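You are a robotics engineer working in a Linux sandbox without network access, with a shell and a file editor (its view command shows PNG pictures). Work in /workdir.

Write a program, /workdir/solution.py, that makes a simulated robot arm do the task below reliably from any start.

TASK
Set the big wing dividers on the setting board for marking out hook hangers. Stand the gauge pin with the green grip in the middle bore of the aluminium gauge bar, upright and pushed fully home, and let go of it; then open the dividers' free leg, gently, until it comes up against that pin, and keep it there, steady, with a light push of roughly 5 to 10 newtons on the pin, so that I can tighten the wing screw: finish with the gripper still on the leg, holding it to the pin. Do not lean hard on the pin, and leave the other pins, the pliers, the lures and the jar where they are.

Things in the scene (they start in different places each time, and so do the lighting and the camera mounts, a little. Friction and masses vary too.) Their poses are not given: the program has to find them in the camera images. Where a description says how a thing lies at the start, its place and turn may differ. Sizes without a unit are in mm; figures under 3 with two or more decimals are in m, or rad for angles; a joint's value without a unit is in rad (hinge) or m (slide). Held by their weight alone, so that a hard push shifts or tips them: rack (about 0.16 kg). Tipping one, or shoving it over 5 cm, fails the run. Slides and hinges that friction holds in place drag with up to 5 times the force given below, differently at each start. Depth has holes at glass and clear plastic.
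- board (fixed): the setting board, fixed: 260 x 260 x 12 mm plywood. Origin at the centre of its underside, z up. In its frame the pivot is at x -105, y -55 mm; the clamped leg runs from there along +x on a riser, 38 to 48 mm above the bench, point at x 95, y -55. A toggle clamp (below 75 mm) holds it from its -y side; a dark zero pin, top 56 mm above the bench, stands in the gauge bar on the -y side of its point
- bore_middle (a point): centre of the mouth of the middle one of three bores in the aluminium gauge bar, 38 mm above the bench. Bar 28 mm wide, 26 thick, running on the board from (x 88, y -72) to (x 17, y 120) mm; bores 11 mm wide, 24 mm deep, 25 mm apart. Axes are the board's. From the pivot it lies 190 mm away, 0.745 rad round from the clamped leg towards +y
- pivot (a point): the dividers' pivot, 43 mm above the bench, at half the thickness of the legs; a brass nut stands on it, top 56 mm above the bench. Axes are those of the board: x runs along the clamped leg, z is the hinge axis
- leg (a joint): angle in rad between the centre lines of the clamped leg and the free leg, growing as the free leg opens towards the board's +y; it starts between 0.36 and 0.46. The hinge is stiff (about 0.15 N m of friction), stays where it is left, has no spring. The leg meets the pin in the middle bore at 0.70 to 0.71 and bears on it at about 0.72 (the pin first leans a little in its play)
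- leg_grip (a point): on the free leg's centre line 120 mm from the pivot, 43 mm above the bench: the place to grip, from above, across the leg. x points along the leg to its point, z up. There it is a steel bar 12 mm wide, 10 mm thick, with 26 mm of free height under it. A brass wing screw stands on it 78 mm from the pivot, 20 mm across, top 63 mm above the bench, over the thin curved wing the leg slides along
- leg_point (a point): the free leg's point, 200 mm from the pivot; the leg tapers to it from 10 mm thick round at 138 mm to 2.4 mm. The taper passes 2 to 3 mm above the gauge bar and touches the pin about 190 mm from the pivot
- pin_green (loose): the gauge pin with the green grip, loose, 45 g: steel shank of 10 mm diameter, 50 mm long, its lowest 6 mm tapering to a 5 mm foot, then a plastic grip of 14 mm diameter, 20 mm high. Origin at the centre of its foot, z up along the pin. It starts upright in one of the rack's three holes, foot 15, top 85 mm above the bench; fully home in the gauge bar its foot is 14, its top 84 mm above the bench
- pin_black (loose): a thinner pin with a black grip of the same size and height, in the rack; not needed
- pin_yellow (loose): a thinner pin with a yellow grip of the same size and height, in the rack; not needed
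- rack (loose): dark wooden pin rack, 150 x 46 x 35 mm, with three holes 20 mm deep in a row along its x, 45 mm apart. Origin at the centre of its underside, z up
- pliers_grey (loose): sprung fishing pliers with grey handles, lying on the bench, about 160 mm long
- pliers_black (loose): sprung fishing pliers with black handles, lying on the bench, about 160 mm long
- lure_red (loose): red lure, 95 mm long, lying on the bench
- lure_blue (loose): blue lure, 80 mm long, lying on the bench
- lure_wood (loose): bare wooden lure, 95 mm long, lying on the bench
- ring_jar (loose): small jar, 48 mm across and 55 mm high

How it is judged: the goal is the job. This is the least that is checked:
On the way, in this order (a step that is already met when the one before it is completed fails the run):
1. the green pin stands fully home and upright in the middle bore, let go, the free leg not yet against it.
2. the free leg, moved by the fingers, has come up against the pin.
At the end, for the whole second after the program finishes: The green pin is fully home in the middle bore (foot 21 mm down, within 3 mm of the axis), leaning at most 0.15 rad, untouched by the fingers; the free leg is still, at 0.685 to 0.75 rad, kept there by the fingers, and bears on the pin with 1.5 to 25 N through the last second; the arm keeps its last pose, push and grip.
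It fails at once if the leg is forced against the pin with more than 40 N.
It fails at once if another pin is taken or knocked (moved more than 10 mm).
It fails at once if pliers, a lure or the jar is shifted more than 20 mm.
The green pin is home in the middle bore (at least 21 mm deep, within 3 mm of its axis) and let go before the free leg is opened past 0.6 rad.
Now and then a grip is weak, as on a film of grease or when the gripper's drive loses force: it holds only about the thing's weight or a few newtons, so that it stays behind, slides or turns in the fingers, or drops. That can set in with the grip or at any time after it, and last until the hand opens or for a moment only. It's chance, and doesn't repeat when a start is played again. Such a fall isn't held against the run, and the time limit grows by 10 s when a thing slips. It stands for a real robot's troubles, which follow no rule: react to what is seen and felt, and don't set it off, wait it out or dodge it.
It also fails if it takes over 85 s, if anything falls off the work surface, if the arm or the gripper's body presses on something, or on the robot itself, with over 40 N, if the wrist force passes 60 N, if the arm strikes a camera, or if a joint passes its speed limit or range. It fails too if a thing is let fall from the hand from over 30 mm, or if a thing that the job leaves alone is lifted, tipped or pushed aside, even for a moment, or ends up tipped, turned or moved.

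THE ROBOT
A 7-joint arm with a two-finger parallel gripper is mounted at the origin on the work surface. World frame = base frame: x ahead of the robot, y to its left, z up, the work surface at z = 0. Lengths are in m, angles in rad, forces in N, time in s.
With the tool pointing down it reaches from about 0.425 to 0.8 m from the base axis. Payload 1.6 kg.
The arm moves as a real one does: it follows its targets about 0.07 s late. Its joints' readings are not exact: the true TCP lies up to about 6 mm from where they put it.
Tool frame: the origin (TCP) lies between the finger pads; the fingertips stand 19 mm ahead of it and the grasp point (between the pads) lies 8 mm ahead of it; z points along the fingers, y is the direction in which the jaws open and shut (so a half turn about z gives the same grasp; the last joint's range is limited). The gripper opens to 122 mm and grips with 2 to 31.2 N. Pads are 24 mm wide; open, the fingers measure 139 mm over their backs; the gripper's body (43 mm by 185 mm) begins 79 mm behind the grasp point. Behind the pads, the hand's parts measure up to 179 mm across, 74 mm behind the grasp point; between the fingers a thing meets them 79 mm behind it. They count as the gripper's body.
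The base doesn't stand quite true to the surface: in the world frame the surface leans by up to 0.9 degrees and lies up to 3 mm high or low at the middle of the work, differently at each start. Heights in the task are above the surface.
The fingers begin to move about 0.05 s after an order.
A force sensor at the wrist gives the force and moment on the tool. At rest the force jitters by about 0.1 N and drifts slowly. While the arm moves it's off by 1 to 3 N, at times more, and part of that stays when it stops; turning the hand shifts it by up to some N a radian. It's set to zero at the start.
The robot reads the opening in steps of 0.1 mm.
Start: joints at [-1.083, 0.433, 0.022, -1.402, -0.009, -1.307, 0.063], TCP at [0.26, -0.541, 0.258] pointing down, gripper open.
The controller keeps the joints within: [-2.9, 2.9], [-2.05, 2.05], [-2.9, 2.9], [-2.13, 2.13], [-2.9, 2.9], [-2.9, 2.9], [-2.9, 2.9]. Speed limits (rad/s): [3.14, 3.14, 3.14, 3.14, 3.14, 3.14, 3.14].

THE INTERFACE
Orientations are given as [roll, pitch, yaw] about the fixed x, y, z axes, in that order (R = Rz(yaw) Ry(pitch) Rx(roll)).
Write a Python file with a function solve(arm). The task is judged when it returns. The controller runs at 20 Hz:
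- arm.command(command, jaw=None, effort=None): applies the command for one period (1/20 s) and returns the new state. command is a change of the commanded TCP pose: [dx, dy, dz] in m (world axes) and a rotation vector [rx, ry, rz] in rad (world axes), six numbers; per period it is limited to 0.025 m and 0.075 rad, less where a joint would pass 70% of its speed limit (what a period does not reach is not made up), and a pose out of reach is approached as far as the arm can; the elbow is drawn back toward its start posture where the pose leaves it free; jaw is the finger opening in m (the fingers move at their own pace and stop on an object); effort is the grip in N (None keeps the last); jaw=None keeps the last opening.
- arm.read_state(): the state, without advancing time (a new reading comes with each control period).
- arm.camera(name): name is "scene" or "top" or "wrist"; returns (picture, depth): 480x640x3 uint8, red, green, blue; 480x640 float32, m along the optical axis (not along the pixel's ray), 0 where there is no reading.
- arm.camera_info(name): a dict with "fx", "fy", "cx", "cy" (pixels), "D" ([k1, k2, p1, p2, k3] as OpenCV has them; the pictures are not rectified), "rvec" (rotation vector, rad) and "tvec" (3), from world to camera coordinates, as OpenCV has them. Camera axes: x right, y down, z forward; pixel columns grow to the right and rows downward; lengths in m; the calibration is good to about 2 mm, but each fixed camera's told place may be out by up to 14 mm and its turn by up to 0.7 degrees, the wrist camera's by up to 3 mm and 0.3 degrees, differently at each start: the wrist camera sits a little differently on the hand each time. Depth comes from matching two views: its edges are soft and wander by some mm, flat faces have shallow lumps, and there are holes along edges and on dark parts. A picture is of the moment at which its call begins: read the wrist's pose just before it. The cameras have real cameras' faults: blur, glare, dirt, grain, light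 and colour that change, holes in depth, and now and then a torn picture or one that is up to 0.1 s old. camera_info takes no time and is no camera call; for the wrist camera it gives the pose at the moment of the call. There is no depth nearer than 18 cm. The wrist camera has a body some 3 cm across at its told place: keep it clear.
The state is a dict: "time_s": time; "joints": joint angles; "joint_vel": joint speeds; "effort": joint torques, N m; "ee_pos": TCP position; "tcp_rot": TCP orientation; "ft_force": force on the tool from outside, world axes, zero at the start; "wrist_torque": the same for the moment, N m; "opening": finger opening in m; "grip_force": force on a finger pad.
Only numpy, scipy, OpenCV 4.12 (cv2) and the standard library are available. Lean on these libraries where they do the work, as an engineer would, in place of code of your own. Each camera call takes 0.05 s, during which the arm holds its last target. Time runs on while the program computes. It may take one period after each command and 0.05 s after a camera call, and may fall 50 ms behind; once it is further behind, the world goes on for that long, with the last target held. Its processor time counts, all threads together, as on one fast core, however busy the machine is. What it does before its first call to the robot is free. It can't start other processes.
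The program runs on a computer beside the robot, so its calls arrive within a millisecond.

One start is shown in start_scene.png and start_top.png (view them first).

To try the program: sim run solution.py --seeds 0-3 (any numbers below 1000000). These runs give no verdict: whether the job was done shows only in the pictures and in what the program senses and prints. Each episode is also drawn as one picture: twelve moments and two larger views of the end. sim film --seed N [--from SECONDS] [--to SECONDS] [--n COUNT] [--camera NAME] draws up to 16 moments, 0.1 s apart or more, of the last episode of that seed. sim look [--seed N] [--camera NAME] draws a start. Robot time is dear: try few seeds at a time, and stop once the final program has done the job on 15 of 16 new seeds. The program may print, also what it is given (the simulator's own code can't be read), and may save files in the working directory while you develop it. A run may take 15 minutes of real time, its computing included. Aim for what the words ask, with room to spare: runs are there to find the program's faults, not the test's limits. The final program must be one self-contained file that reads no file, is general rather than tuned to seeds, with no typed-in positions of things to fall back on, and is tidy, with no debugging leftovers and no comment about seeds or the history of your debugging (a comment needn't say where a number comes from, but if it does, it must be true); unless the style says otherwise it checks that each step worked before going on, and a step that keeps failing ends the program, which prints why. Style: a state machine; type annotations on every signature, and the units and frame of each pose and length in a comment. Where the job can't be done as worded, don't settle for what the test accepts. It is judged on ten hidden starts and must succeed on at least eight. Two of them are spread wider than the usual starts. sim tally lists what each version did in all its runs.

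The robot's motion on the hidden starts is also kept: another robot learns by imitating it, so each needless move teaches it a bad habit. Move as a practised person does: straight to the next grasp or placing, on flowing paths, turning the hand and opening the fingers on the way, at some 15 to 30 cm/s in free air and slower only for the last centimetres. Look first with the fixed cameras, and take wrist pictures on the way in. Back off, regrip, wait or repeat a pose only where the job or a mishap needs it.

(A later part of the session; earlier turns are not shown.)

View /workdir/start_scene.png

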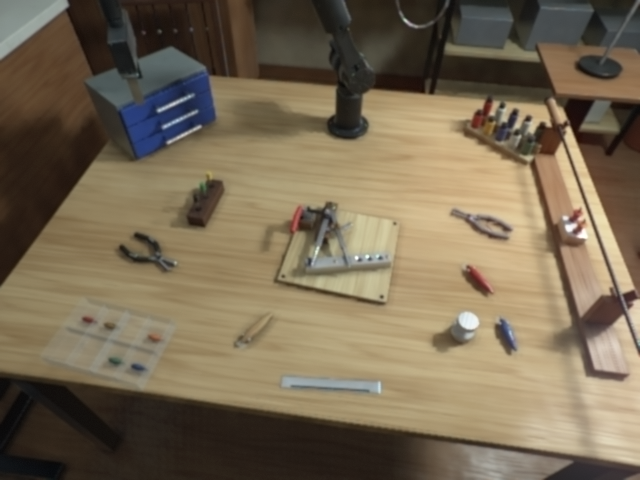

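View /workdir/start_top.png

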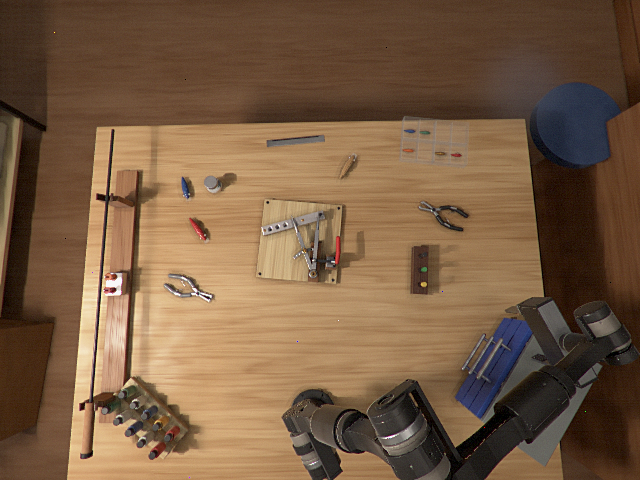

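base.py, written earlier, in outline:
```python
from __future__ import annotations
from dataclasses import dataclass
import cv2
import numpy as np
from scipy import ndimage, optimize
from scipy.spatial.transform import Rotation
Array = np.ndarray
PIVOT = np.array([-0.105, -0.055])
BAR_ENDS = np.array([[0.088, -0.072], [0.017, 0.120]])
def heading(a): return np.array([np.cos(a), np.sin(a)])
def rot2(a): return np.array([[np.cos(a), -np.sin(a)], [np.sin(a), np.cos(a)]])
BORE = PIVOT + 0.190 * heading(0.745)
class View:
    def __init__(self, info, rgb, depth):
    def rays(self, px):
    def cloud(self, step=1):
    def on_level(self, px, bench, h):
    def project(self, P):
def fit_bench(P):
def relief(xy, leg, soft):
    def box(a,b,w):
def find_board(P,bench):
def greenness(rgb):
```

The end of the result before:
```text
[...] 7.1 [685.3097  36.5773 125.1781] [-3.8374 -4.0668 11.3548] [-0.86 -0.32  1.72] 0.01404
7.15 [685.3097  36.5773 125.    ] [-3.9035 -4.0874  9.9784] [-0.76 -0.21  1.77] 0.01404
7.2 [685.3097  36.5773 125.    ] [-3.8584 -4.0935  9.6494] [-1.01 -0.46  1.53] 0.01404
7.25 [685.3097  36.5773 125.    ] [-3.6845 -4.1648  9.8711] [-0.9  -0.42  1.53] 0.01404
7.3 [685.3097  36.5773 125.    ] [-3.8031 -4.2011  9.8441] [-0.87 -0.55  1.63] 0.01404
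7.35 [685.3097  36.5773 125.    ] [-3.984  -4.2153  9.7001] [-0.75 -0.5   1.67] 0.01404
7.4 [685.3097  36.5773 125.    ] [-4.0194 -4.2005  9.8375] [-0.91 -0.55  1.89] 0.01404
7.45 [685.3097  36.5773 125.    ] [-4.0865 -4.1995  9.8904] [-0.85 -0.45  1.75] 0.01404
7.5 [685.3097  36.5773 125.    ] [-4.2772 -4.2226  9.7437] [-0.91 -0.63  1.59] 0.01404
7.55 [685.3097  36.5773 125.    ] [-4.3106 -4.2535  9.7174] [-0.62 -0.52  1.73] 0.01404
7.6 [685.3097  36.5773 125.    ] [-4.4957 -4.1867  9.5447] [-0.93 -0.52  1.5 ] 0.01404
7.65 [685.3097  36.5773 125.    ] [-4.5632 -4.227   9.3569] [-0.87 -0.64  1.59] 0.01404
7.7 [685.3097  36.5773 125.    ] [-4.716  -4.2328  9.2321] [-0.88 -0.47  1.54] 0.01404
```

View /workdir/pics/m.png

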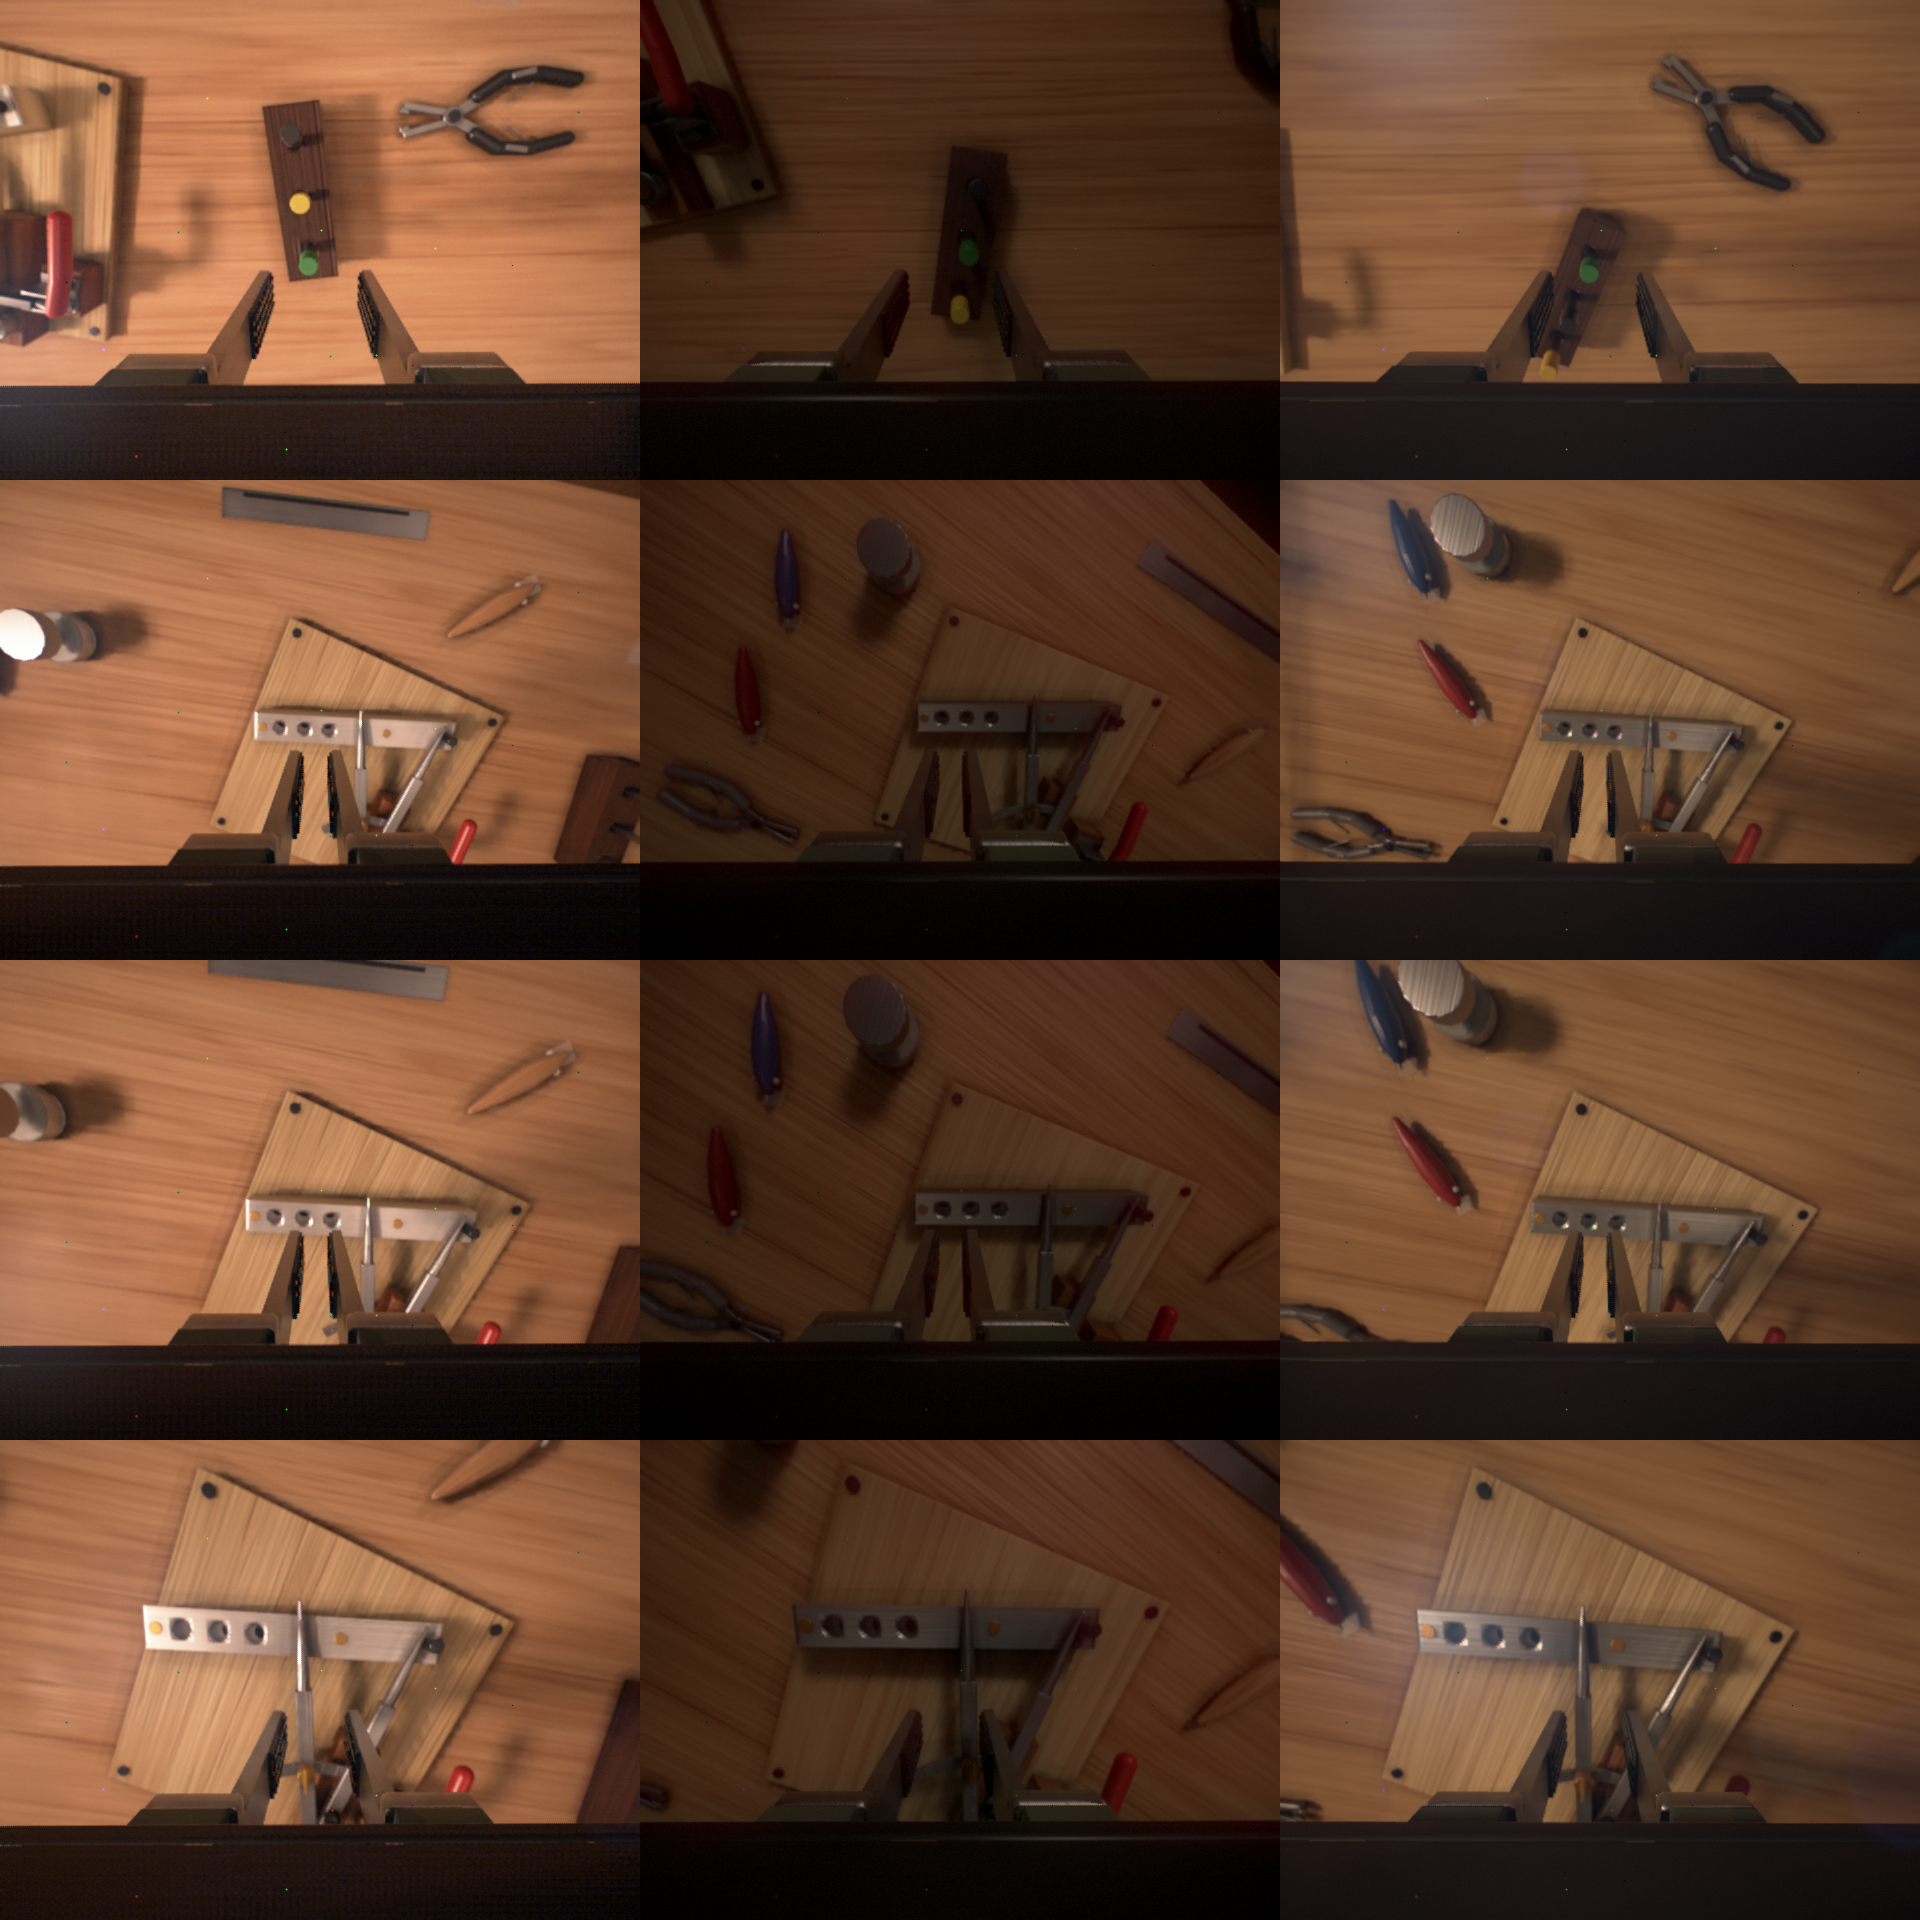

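```bash
cd /workdir; cat > v2.py <<'E'
from base import *
import pickle,glob
np.set_printoptions(precision=4,suppress=True,linewidth=150)
cols=[]
def nrm(im): return np.clip(im[...,::-1]*(230/np.percentile(im,99)),0,255).astype('u1')
for f in sorted(glob.glob('d/p_*')):
    log,pics,b,B,pin=pickle.load(open(f,'rb')); print(f,b,B)
    for k,(s,i,im,d) in enumerate(pics):
        v=View(i,im,d);Rt=Rotation.from_euler('xyz',s['tcp_rot']).as_matrix()
        P=v.cloud(3);bb=fit_bench(P)
        print(k,Rt.T@(v.eye-s['ee_pos']),bb,round(bb@[*s['ee_pos'][:2],1],4),round(bb@[*B[:2],1],4))
    s,i,im,d=pics[3];v=View(i,im,d);bb=fit_bench(v.cloud(3))
    P=v.cloud();H=np.zeros(d.shape);H[d>0]=P[:,2]-P[:,:2]@bb[:2]-bb[2]
    a=cv2.applyColorMap(np.clip((H+.01)/.07*255,0,255).astype('u1'),cv2.COLORMAP_TURBO);a[d==0]=0
    g=np.stack(np.meshgrid(np.linspace(.04,-.04,320),np.linspace(.06,-.1,640),indexing='ij'),-1)@rot2(B[2]+.354).T+B[:2]+rot2(B[2])@BORE
    G=np.dstack([g,g@bb[:2]+bb[2]+.038]);m=v.project(G).reshape(320,640,2).astype('f4')
    r=nrm(cv2.remap(im,m,None,cv2.INTER_CUBIC))
    s,i,im,d=pics[1];v=View(i,im,d);Rt=Rotation.from_euler('xyz',s['tcp_rot']).as_matrix()
    z,y=np.meshgrid(np.linspace(.04,-.06,640),np.linspace(-.05,.05,640),indexing='ij')
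    m=v.project(np.dstack([z*0+.012,y,z])@Rt.T+s['ee_pos']).reshape(640,640,2).astype('f4')
    cols.append(np.vstack([a,r,nrm(cv2.remap(im,m,None,cv2.INTER_CUBIC)),cv2.resize(nrm(im[230:370,235:395]),None,fx=4,fy=4,interpolation=cv2.INTER_CUBIC)]))
cv2.imwrite('pics/m.png',np.hstack(cols))
E
python3 v2.py
```

View /workdir/pics/m.png

```text
d/p_320143.pkl [-0.002   0.0104  0.011 ] [ 0.6325 -0.0255 -0.2656  0.4553]
0 [ 0.0675  0.004  -0.1325] [-0.0041  0.0149  0.0068] -0.0006 0.0038
1 [ 0.0676  0.0039 -0.1325] [-0.0043  0.0151  0.0071] -0.0004 0.004
2 [ 0.0675  0.0039 -0.1325] [-0.0013  0.0132  0.0103] 0.005 0.0091
3 [ 0.0675  0.0039 -0.1325] [-0.0058  0.0131  0.006 ] 0.0024 0.002
4 [ 0.0675  0.0039 -0.1325] [-0.0057  0.0132  0.0059] 0.0025 0.002
5 [ 0.0675  0.0039 -0.1325] [-0.0063  0.0132  0.0065] 0.0021 0.0021
6 [ 0.0675  0.004  -0.1325] [-0.0064  0.0132  0.0066] 0.0022 0.0022
d/p_35848.pkl [-0.0152  0.0102  0.0037] [0.6113 0.1493 0.2411 0.3567]
0 [ 0.0675  0.0039 -0.1325] [-0.0171  0.0016  0.0082] -0.0002 -0.002
1 [ 0.0675  0.004  -0.1325] [-0.0172  0.0018  0.0085] 0.0 -0.0017
2 [ 0.0675  0.004  -0.1325] [-0.0173  0.0017  0.0084] -0.0001 -0.0019
3 [ 0.0675  0.0039 -0.1325] [-0.0178 -0.0007  0.0087] -0.0026 -0.0023
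4 [ 0.0675  0.0039 -0.1325] [-0.0181 -0.0012  0.0091] -0.0025 -0.0021
5 [ 0.0675  0.0039 -0.1325] [-0.0176 -0.0007  0.0086] -0.0024 -0.0022
6 [ 0.0675  0.0039 -0.1325] [-0.0177 -0.0007  0.0089] -0.0022 -0.0021
d/p_444500.pkl [0.0065 0.0131 0.0076] [ 0.5343  0.1391 -0.1803  0.4145]
0 [ 0.0675  0.004  -0.1325] [-0.0003  0.0103 -0.0015] -0.0048 -0.0002
1 [ 0.0675  0.0039 -0.1325] [-0.0003  0.0103 -0.0015] -0.0048 -0.0002
2 [ 0.0676  0.0039 -0.1325] [-0.0003  0.0102 -0.0015] -0.0048 -0.0003
3 [ 0.0675  0.0039 -0.1325] [-0.0013  0.008  -0.0003] 0.0006 0.0002
4 [ 0.0675  0.004  -0.1325] [-0.0013  0.008  -0.0003] 0.0006 0.0001
5 [ 0.0675  0.0039 -0.1325] [-0.0012  0.008  -0.0006] -0.0002 -0.0001
6 [ 0.0675  0.0039 -0.1325] [-0.0012  0.0081 -0.0006] -0.0002 -0.0001
```

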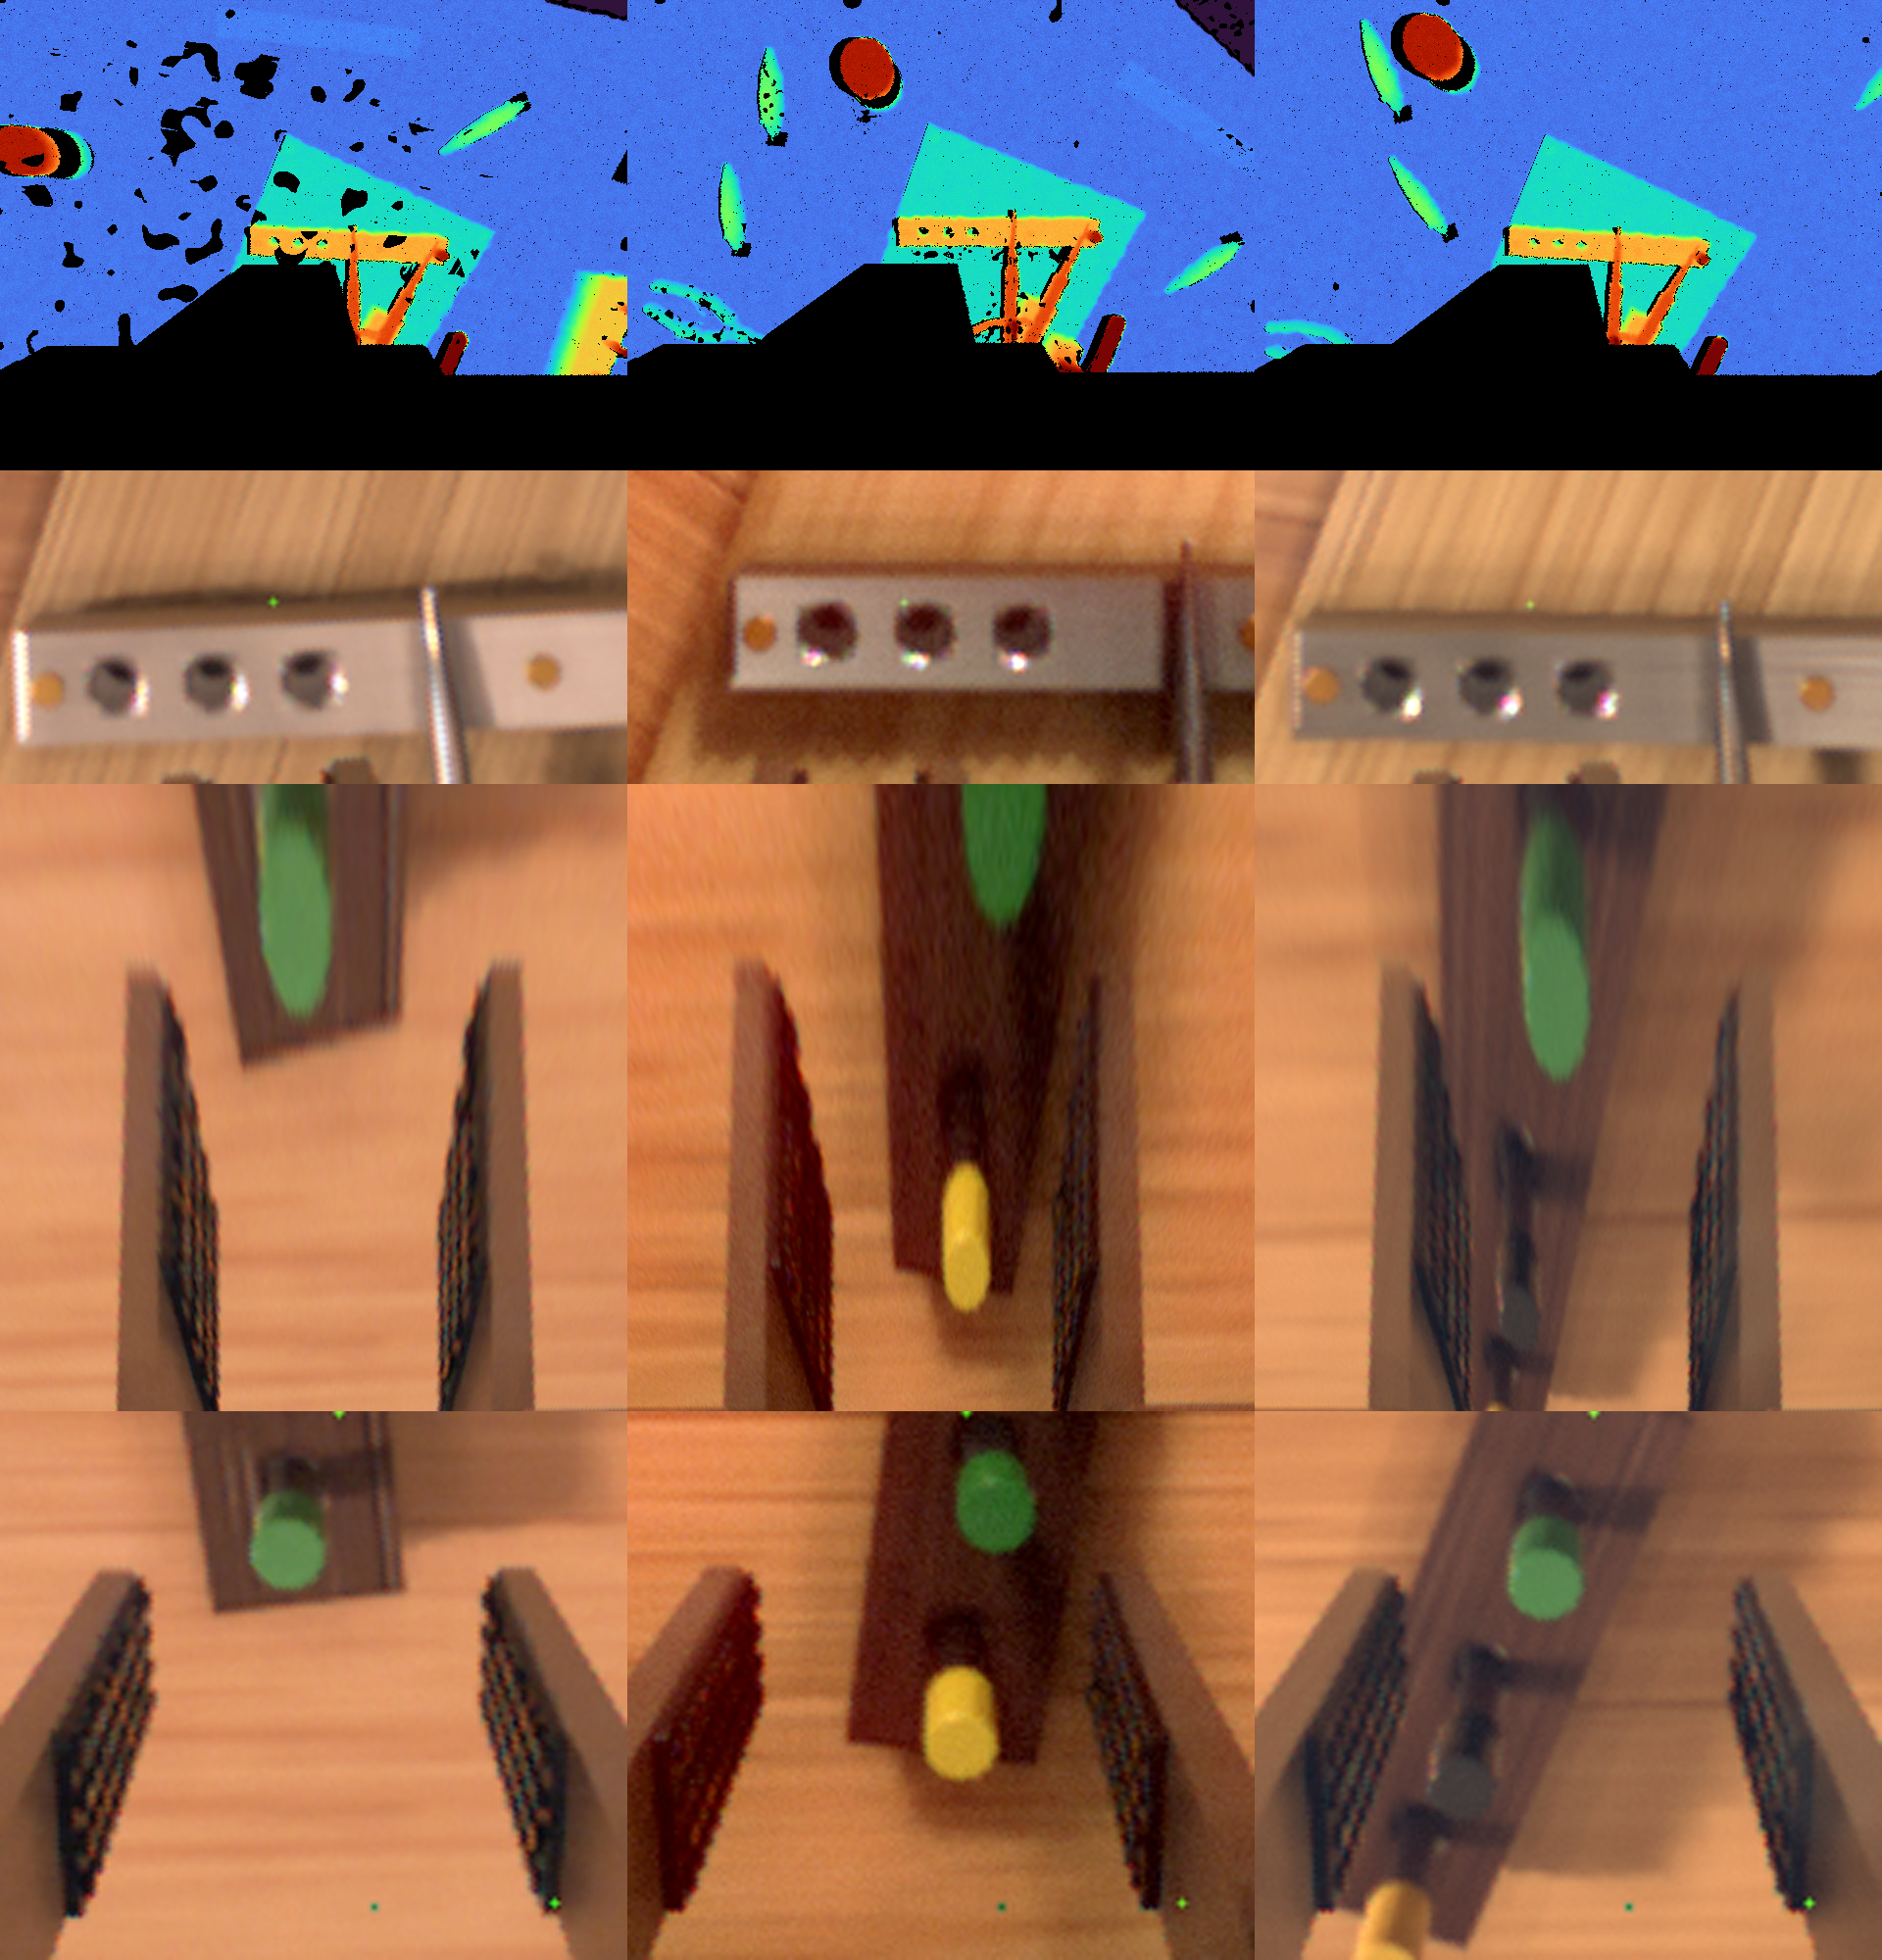

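```bash
cd /workdir; cat > solution.py <<'E'
"""Stand the green gauge pin in the middle bore, then hold the dividers' free leg against it.

Units are m, rad, s and N throughout. Frames:
  world  the robot's base frame, z up.
  tool   origin at the TCP, z along the fingers, y across the jaws, wrist camera on the +x side.
  board  origin under the board's centre, x along the clamped leg, z normal to the bench.
A "height" is a distance in m above the bench, whose plane is measured by the cameras.
"""
from collections import Counter, deque
from enum import Enum, auto
from typing import Any, Callable, NamedTuple, Optional, Sequence

import cv2
import numpy as np
from scipy import ndimage, optimize
from scipy.spatial.transform import Rotation

Array = np.ndarray

# Board and dividers.
PIVOT = np.array([-0.105, -0.055])                      # m, board xy
BAR_ENDS = np.array([[0.088, -0.072], [0.017, 0.120]])  # m, board xy
BAR_AXIS = (BAR_ENDS[1] - BAR_ENDS[0]) / np.linalg.norm(BAR_ENDS[1] - BAR_ENDS[0])  # unit, board xy
BORE_REACH = 0.190       # m from the pivot to the middle bore
BORE = PIVOT + BORE_REACH * np.array([np.cos(0.745), np.sin(0.745)])                # m, board xy
BORE_PITCH = 0.025       # m between bores
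BORE_DEPTH = 0.024       # m
MOUTH_RADIUS = 0.0072    # m, a bore's mouth with its chamfer
BAR_HEIGHT = 0.038       # m, height of the bores' mouths
LEG_HEIGHT = 0.043       # m, height of the legs' centre lines
LEG_GRIP_REACH = 0.120   # m from the pivot to where the leg is gripped
LEG_WIDTH = 0.012        # m
LEG_START = 0.41         # rad, middle of the range in which the leg starts
LEG_MEETS_PIN = 0.70     # rad

# Green pin.
GRIP_RADIUS = 0.007      # m, of its plastic grip
GRIP_TO_FOOT = 0.060     # m from the centre of that grip to the foot
GRIP_HEIGHT = 0.075      # m, height of that centre while the pin stands in the rack or a bore

# Robot.
PERIOD = 0.05            # s
FINGERTIP = 0.019        # m, tool z
CRUISE = 0.28            # m/s in free air
ACCELERATION = 0.8       # m/s^2
TURN_RATE = 1.1          # rad/s
PIN_JAW = 0.040          # m, opening in which the pin is approached
LEG_JAW = 0.032          # m, opening in which the leg is approached
EFFORT = 30.0            # N, grip

SEAT_FORCE = 6.0         # N that count as the pin being stopped
PIN_PUSH = 7.3           # N wanted between leg and pin
TIME_LIMIT = 80.0        # s after which no further step is begun


class GiveUp(Exception):
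    """The job cannot go on; the message says why."""


# ---------------------------------------------------------------- geometry

def unit(vector: Array) -> Array:
    return vector / np.linalg.norm(vector)


def heading(angle: float) -> Array:
    """Unit xy vector at `angle` (rad) from x."""
    return np.array([np.cos(angle), np.sin(angle)])


def turn(angle: float) -> Array:
    """2 x 2 matrix of a turn by `angle` (rad)."""
    return np.column_stack([heading(angle), heading(angle + np.pi / 2)])


def bearing(vector: Array) -> float:
    """Angle (rad) of a vector's xy part from x."""
    return float(np.arctan2(vector[1], vector[0]))


def grid(first: Array, second: Array) -> Array:
    """All pairs of two coordinates, shaped (len(first), len(second), 2)."""
    return np.stack(np.meshgrid(first, second, indexing="ij"), axis=-1)


class Bench(NamedTuple):
    """The bench's plane in the world frame: z = slope . xy + level (m)."""
    slope: Array
    level: float

    @property
    def up(self) -> Array:
        """Unit normal, world."""
        return unit(np.append(-self.slope, 1.0))

    def height(self, points: Array) -> Array:
        """Heights (m) of world points (m)."""
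        return points[..., 2] - points[..., :2] @ self.slope - self.level

    def plan(self, points: Array) -> Array:
        """World xy (m) of the spots on the bench under world points (m)."""
        return points[..., :2] - np.multiply.outer(self.height(points), self.up[:2])

    def above(self, xy: Array, height: float) -> Array:
        """World points (m) at `height` (m) over the bench's spots at world `xy` (m)."""
        z = np.asarray(xy @ self.slope + self.level)
        return np.concatenate([xy, z[..., None]], axis=-1) + height * self.up

    def facing(self, yaw: float) -> Rotation:
        """Tool-to-world rotation with the fingers square to the bench and tool x at `yaw` (rad)."""
        side = unit(np.cross(-self.up, np.append(heading(yaw), 0.0)))
        return Rotation.from_matrix(np.column_stack([np.cross(side, -self.up), side, -self.up]))


class Board(NamedTuple):
    """The board's pose and the opening of the dividers."""
    bench: Bench
    centre: Array  # m, world xy
    yaw: float     # rad, board x from world x
    leg: float     # rad, free leg from board x

    def point(self, xy: Array, height: float) -> Array:
        """World points (m) for board `xy` (m) at `height` (m)."""
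        return self.bench.above(self.centre + xy @ turn(self.yaw).T, height)

    @property
    def mouth(self) -> Array:
        """Centre of the middle bore's mouth (m, world)."""
        return self.point(BORE, BAR_HEIGHT)


class Pin(NamedTuple):
    """The green pin's pose, in the frame named where it is kept."""
    grip: Array  # m, centre of the plastic grip
    axis: Array  # unit vector from the grip towards the foot

    @property
    def foot(self) -> Array:
        """Centre of the foot (m)."""
        return self.grip + GRIP_TO_FOOT * self.axis


# ---------------------------------------------------------------- seeing

class View:
    """A picture with its depth (m) and the pose of its camera."""

    def __init__(self, info: dict, rgb: Array, depth: Array) -> None:
        self.rgb, self.depth = rgb, depth
        self.matrix = np.array([[info["fx"], 0, info["cx"]], [0, info["fy"], info["cy"]], [0, 0, 1.0]])
        self.distortion = np.asarray(info["D"], float)
        self.rotation = Rotation.from_rotvec(info["rvec"]).as_matrix()  # world to camera
        self.eye = -self.rotation.T @ np.asarray(info["tvec"], float)   # m, world

    def rays(self, pixels: Array) -> Array:
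        """World directions of pixels (column, row), scaled to unit depth."""
        flat = np.asarray(pixels, float).reshape(-1, 1, 2)
        if not len(flat):
            return np.zeros((0, 3))
        xy = cv2.undistortPoints(flat, self.matrix, self.distortion).reshape(-1, 2)
        return np.column_stack([xy, np.ones(len(xy))]) @ self.rotation

    def points(self, pixels: Array) -> Array:
        """World points (m) of those whole pixels (column, row) that have depth."""
        depth = self.depth[pixels[:, 1], pixels[:, 0]]
        return self.eye + self.rays(pixels[depth > 0]) * depth[depth > 0, None]

    def cloud(self, stride: int) -> Array:
        """World points (m) of every `stride`-th row and column."""
        rows, columns = self.depth.shape
        return self.points(grid(np.arange(0, columns, stride), np.arange(0, rows, stride)).reshape(-1, 2))

    def on_plane(self, pixel: Array, origin: Array, normal: Array) -> Array:
        """Where a pixel's ray meets the plane through `origin` (all world, m)."""
        ray = self.rays(pixel)[0]
        return self.eye + ray * ((origin - self.eye) @ normal) / (ray @ normal)

    def brightness(self, points: Array) -> Array:
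        """Grey values at a 2-D array of world points (m), for the distortion-free wrist camera."""
        projected = (points - self.eye) @ (self.matrix @ self.rotation).T
        pixels = (projected[..., :2] / projected[..., 2:]).astype(np.float32)
        grey = cv2.cvtColor(self.rgb, cv2.COLOR_RGB2GRAY).astype(np.float32)
        return cv2.remap(grey, pixels, None, cv2.INTER_LINEAR)


def fit_bench(cloud: Array) -> Optional[Bench]:
    """The bench's plane from world points (m)."""
    reach = np.hypot(cloud[:, 0], cloud[:, 1])
    near = cloud[(reach > 0.3) & (reach < 0.9) & (cloud[:, 0] > 0.2) & (np.abs(cloud[:, 2]) < 0.05)]
    if len(near) < 500:
        return None
    near = near[::len(near) // 2000 + 1]
    design = np.column_stack([near[:, :2], np.ones(len(near))])
    # A plane with many points under it is the top of the board, not the bench.
    triples = np.random.default_rng(0).integers(len(near), size=(80, 3))
    planes = (np.linalg.pinv(design[triples]) @ near[triples, 2:])[..., 0]
    misses = near[:, 2] - planes @ design.T
    plane = planes[np.argmax((np.abs(misses) < 0.002).sum(axis=1) - 3 * (misses < -0.006).sum(axis=1))]
    for _ in range(3):
        on = np.abs(near[:, 2] - design @ plane) < 0.004
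        plane = np.linalg.lstsq(design[on], near[on, 2], rcond=None)[0]
    return Bench(plane[:2], float(plane[2])) if np.linalg.norm(plane[:2]) < 0.06 else None


def relief(xy: Array, leg: float, blur: float) -> Array:
    """Model heights (m) of board, bar and dividers at board `xy` (m); edges are `blur` (m) wide."""
    def strip(start: Array, end: Array, width: float) -> Array:
        along, offset = unit(end - start), xy - (start + end) / 2
        outside = np.maximum(np.abs(offset @ along) - np.linalg.norm(end - start) / 2,
                             np.abs(offset @ np.array([-along[1], along[0]])) - width / 2)
        return np.clip(0.5 - outside / blur, 0.0, 1.0)

    parts = [0.026 * strip(BAR_ENDS[0], BAR_ENDS[1], 0.028),
             0.026 * strip(PIVOT - [0.015, 0.0], PIVOT + [0.115, 0.0], 0.028)]
    for along in (heading(0.0), heading(leg)):
        parts.append(0.036 * strip(PIVOT, PIVOT + 0.138 * along, LEG_WIDTH))
        parts.append(0.034 * strip(PIVOT, PIVOT + 0.180 * along, 0.008))
    return 0.012 * strip(np.array([-0.13, 0.0]), np.array([0.13, 0.0]), 0.26) + np.max(parts, axis=0)


def fit_board(cloud: Array, guess: Board, blurs: Sequence[float]) -> tuple[Board, float]:
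    """Fit the relief to world points (m), once per edge width in `blurs` (m).

    Also gives the share of the points on the model's raised parts that agree with it.
    """
    plan, height = guess.bench.plan(cloud), guess.bench.height(cloud)
    near = (np.abs((plan - guess.centre) @ turn(guess.yaw)).max(axis=1) < 0.16) & (np.abs(height - 0.02) < 0.034)
    plan, height = plan[near], height[near]
    if len(plan) < 300:
        return guess, 0.0

    def model(pose: Array, xy: Array, blur: float) -> Array:
        return relief((xy - pose[:2]) @ turn(pose[2]), pose[3], blur)

    def misses(pose: Array, chosen: Array, blur: float) -> Array:
        return model(pose, plan[chosen], blur) - height[chosen]

    pose = np.array([*guess.centre, guess.yaw, guess.leg])
    for blur in blurs:
        edges = np.flatnonzero(model(pose, plan, 3 * blur) != model(pose, plan, blur))
        if len(edges) < 50:
            return guess, 0.0
        pose = optimize.least_squares(misses, pose, args=(edges[::len(edges) // 1500 + 1], blur),
                                      loss="soft_l1", f_scale=0.004, x_scale=[0.01, 0.01, 0.1, 0.1],
                                      ftol=1e-3, max_nfev=10).x
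    fitted = model(pose, plan, blurs[-1])
    agree = np.abs(fitted - height)[fitted > 0.035] < 0.010
    return Board(guess.bench, pose[:2], float(pose[2]), float(pose[3])), agree.sum() / max(len(agree), 50)


def find_board(cloud: Array, bench: Bench) -> Optional[Board]:
    """Search a fixed camera's world points (m) for the board, at any turn, anywhere in reach."""
    cell, corner, shape = 0.008, np.array([0.15, -0.70]), (112, 176)  # m; m, world xy; cells
    height = bench.height(cloud)
    index = np.floor((bench.plan(cloud) - corner) / cell).astype(int)
    inside = (index >= 0).all(axis=1) & (index < shape).all(axis=1) & (height > -0.02) & (height < 0.1)
    flat, size = np.ravel_multi_index(index[inside].T, shape), shape[0] * shape[1]
    total = np.bincount(flat, np.clip(height[inside], 0.0, 0.045), size)
    chart = (total / np.maximum(np.bincount(flat, minlength=size), 1)).reshape(shape).astype(np.float32)
    span = np.arange(-20, 21) * cell  # m
    matches = []
    for yaw in np.arange(-np.pi, np.pi, 0.12):
        template = relief(grid(span, span) @ turn(yaw), LEG_START, 0.014).astype(np.float32)
        _, score, _, (column, row) = cv2.minMaxLoc(cv2.matchTemplate(chart, template, cv2.TM_CCOEFF_NORMED))
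        matches.append((score, row, column, yaw))
    score, row, column, yaw = max(matches)
    if score < 0.6:
        return None
    centre = corner + (np.array([row, column]) + len(span) / 2) * cell
    return fit_board(cloud, Board(bench, centre, yaw, LEG_START), [0.012])[0]


def centre_on_bores(view: View, board: Board) -> Board:
    """Shift the board so that the two outer bores, which a held pin leaves in sight, fit the picture."""
    cell, search = 0.00025, 12  # m; cells each way
    span = np.arange(-52, 53) * cell  # m
    radius = np.linalg.norm(grid(span, span), axis=-1)  # m
    inner = radius[search:-search, search:-search] - MOUTH_RADIUS
    rim = (-np.sign(inner) * (np.abs(inner) < 0.002)).astype(np.float32)
    score = np.zeros((2 * search + 1, 2 * search + 1))
    for side in (-1, 1):
        patch = view.brightness(board.point(BORE + side * BORE_PITCH * BAR_AXIS + grid(span, span), BAR_HEIGHT))
        patch /= np.median(patch[(radius > 0.009) & (radius < 0.012)]) + 1e-3
        darkness = np.clip((0.88 - patch) / 0.12, -1.0, 1.0)
        darkness[ndimage.maximum_filter(patch, 7) > 1.2] = 0.0  # a glint hides the rim
        score += cv2.matchTemplate(darkness, rim, cv2.TM_CCORR) / (2 * np.abs(rim).sum())
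    if score.max() < 0.35:
        return board
    shift = (np.array(np.unravel_index(score.argmax(), score.shape)) - search) * cell  # m, board xy
    return board._replace(centre=board.centre + turn(board.yaw) @ shift)


def measure_board(view: View, guess: Board) -> Optional[Board]:
    """The board and the leg's angle from a wrist view."""
    cloud = view.cloud(3)
    bench = fit_bench(cloud)
    if bench is None:
        return None
    board, agreement = fit_board(cloud, guess._replace(bench=bench), [0.025, 0.010, 0.004])
    return centre_on_bores(view, board) if agreement > 0.8 and 0.2 < board.leg < 0.8 else None


def green_patches(view: View) -> list[Array]:
    """The pixels (column, row) of each clearly green patch."""
    red, green, blue = cv2.split(cv2.GaussianBlur(view.rgb, (3, 3), 0).astype(np.float32))
    greenness = (green - np.maximum(red, blue)) / (green + 10.0)
    _, labels = cv2.connectedComponents((greenness > 0.05).astype(np.uint8))
    patches = []
    for label in np.flatnonzero(np.bincount(labels[(greenness > 0.14) & (green > 12)]) >= 5):
        patches.append(cv2.findNonZero((labels == label).astype(np.uint8)).reshape(-1, 2))
    return patches


def find_green_grip(view: View, expected: Array, within: float) -> Optional[Array]:
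    """Pixels of the grip-sized green patch whose ray passes `within` (m) of `expected` (m, world)."""
    offset = expected - view.eye
    end_area = np.pi * (GRIP_RADIUS * view.matrix[0, 0] / (view.rotation[2] @ offset)) ** 2  # pixels
    fitting = [patch for patch in green_patches(view) if 0.4 < len(patch) / end_area < 6.0
               and np.linalg.norm(np.cross(unit(view.rays(patch.mean(axis=0))[0]), offset)) < within]
    return max(fitting, key=len, default=None)


def find_racked_pin(view: View, cloud: Array, bench: Bench) -> Optional[tuple[Array, float]]:
    """From a fixed camera: the green grip's centre (m, world) and the yaw (rad, world) of its rack."""
    raised = bench.plan(cloud[np.abs(bench.height(cloud) - 0.035) < 0.008])
    for patch in sorted(green_patches(view), key=len, reverse=True):
        grip = view.on_plane(patch.mean(axis=0), bench.above(np.zeros(2), GRIP_HEIGHT), bench.up)
        heights = bench.height(view.points(patch))
        rack = raised[np.linalg.norm(raised - grip[:2], axis=1) < 0.07]
        in_reach = grip[0] > 0.22 and 0.35 < np.linalg.norm(grip[:2]) < 0.88
        if in_reach and len(rack) > 25 and (not len(heights) or 0.03 < np.median(heights) < 0.11):
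            row = np.linalg.eigh(np.cov(rack.T))[1][:, 1]
            return grip, bearing(row if row[0] > 0 else -row)
    return None


def jaw_centre(view: View, tcp: Array, rotation: Rotation, opening: float) -> float:
    """Tool y (m) at which a wrist view shows the middle between the two dark pads."""
    cell = 0.0002  # m
    across = np.arange(-40, 41) * cell  # m, tool y from a pad's face
    edges = []
    for side in (-1, 1):
        yz = grid(side * (opening / 2 + 0.001) + across, np.linspace(-0.025, 0.0, 20))
        front = np.insert(yz, 0, 0.012, axis=-1) @ rotation.as_matrix().T + tcp
        profile = np.log(view.brightness(front).mean(axis=1) + 3.0)
        edges.append(across[np.argmax(side * ndimage.gaussian_filter1d(profile, 2.0, order=1) * (np.abs(across) < 0.0045))])
    return float(np.mean(edges)) if abs(edges[1] - edges[0]) < 0.002 else 0.0
E
cat > t1.py <<'E'
from solution import *
import pickle,glob,time
np.set_printoptions(precision=4,suppress=True,linewidth=150)
for f in sorted(glob.glob('d/f_*')):
    o=pickle.load(open(f,'rb'))
    for n in ['top','scene']:
        t=time.process_time();v=View(*o[n]);P=v.cloud(2);b=fit_bench(P);print(n,find_board(P,b),find_racked_pin(v,P,b),time.process_time()-t)
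cols=[]
for f in sorted(glob.glob('d/p_*')):
    log,pics,b,B,pin=pickle.load(open(f,'rb')); G=Board(None,B[:2],B[2],B[3]);col=[]
    for k,(s,i,im,d) in enumerate(pics):
        v=View(i,im,d);Rt=Rotation.from_euler('xyz',s['tcp_rot']);t=time.process_time()
        print(k,'jaw %.4f'%jaw_centre(v,s['ee_pos'],Rt,s['opening']),end=' ')
        if k<3:
            be=fit_bench(v.cloud(6));p=find_green_grip(v,pin,.035);print(v.on_plane(p.mean(0),be.above(np.zeros(2),.075),be.up),len(p),time.process_time()-t)
        else:
            m=measure_board(v,G);t=time.process_time()-t;P=v.cloud(3);a,q=fit_board(P,G._replace(bench=fit_bench(P)),[.025,.01,.004])
            print(m.mouth,(m.mouth-a.mouth)[:2],np.array([m.yaw,m.leg,q,t]))
            sp=np.linspace(-1,1,200); g=grid(sp*.016,np.linspace(-.048,.048,600))@turn(.354).T+BORE
            r=v.brightness(m.point(g,.038));r=cv2.cvtColor(np.clip(r/np.median(r)*140,0,255).astype('u1'),cv2.COLOR_GRAY2BGR)
            for u in (-1,0,1): cv2.circle(r,(300+u*156,100),45,(0,0,255))
            col.append(r)
    cols.append(np.vstack(col))
cv2.imwrite('pics/m.png',np.hstack(cols))
E
OMP_NUM_THREADS=1 OPENBLAS_NUM_THREADS=1 python3 t1.py
```

View /workdir/pics/m.png

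```text
top Board(bench=Bench(slope=array([-0.0028,  0.0107]), level=0.011084074359265545), centre=array([ 0.6325, -0.0257]), yaw=-0.2610638114307482, leg=0.4547809249344712) (array([ 0.5769, -0.3388,  0.0808]), 0.13126540965844247) 0.10319307
scene Board(bench=Bench(slope=array([-0.0079,  0.0164]), level=0.016388362076591185), centre=array([ 0.612 , -0.0255]), yaw=-0.25624138626306503, leg=0.4471939142933386) (array([ 0.5635, -0.338 ,  0.0814]), 0.11424267138720981) 0.08911464400000002
top Board(bench=Bench(slope=array([-0.0158,  0.0112]), level=0.0028666300175390147), centre=array([0.6108, 0.149 ]), yaw=0.2403990354592985, leg=0.3664125360662433) (array([ 0.479 , -0.18  ,  0.0683]), -0.08669957055280131) 0.09385964000000002
scene Board(bench=Bench(slope=array([-0.0103,  0.0057]), level=-0.004057369174690309), centre=array([0.6246, 0.1323]), yaw=0.22772742579321323, leg=0.4033651194749548) (array([ 0.4935, -0.1961,  0.0648]), -0.22203568388105324) 0.09838784099999998
0 jaw 0.0018 [ 0.5702 -0.3361  0.0744] 168 0.018505510999999975
1 jaw 0.0017 [ 0.5708 -0.3365  0.0746] 359 0.01634175299999996
2 jaw 0.0017 [ 0.5712 -0.3366  0.0801] 269 0.016643401000000058
3 jaw 0.0000 [0.6712 0.0421 0.0406] [0. 0.] [-0.2301  0.4335  0.8922  0.0549]
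4 jaw 0.0017 [0.6716 0.042  0.0407] [0. 0.] [-0.231   0.436   0.8568  0.0624]
5 jaw 0.0017 [0.6698 0.0425 0.0408] [-0.0014  0.0016] [-0.2292  0.4468  0.9389  0.0619]
6 jaw 0.0018 [0.6714 0.0424 0.0409] [0.0005 0.0009] [-0.224   0.4444  0.9502  0.063 ]
0 jaw -0.0011 [ 0.486  -0.1922  0.0746] 188 0.013914466999999986
1 jaw -0.0005 [ 0.4863 -0.1922  0.0749] 420 0.013350137999999845
2 jaw 0.0000 [ 0.4866 -0.1919  0.0747] 293 0.012607871999999798
3 jaw 0.0000 [0.6358 0.2169 0.0352] [0.0005 0.0009] [0.2413 0.3819 0.8925 0.0566]
4 jaw 0.0000 [0.6369 0.2146 0.0353] [ 0.0017 -0.0017] [0.2358 0.38   0.8696 0.0657]
5 jaw -0.0011 [0.6366 0.2151 0.0353] [0.0007 0.0002] [0.2373 0.399  0.9413 0.0675]
6 jaw -0.0011 [0.6365 0.2151 0.0354] [0.002  0.0002] [0.2446 0.4014 0.9357 0.0598]
0 jaw 0.0013 [ 0.5095 -0.2995  0.0703] 194 0.01488695299999998
1 jaw 0.0012 [ 0.5096 -0.2994  0.0703] 401 0.014037437000000264
2 jaw 0.0000 [ 0.5096 -0.2995  0.0702] 276 0.013875252999999699
3 jaw 0.0000 [0.5672 0.2039 0.0386] [ 0.0003 -0.0011] [-0.1961  0.4103  0.8902  0.059 ]
4 jaw 0.0000 [0.5673 0.204  0.0386] [ 0.0003 -0.0011] [-0.1989  0.4105  0.8805  0.0722]
5 jaw 0.0000 [0.5672 0.2046 0.0383] [0.0002 0.001 ] [-0.1925  0.4259  0.9502  0.0637]
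6 jaw 0.0000 [0.5674 0.2048 0.0384] [0.0011 0.0005] [-0.1906  0.4247  0.9446  0.0751]
```

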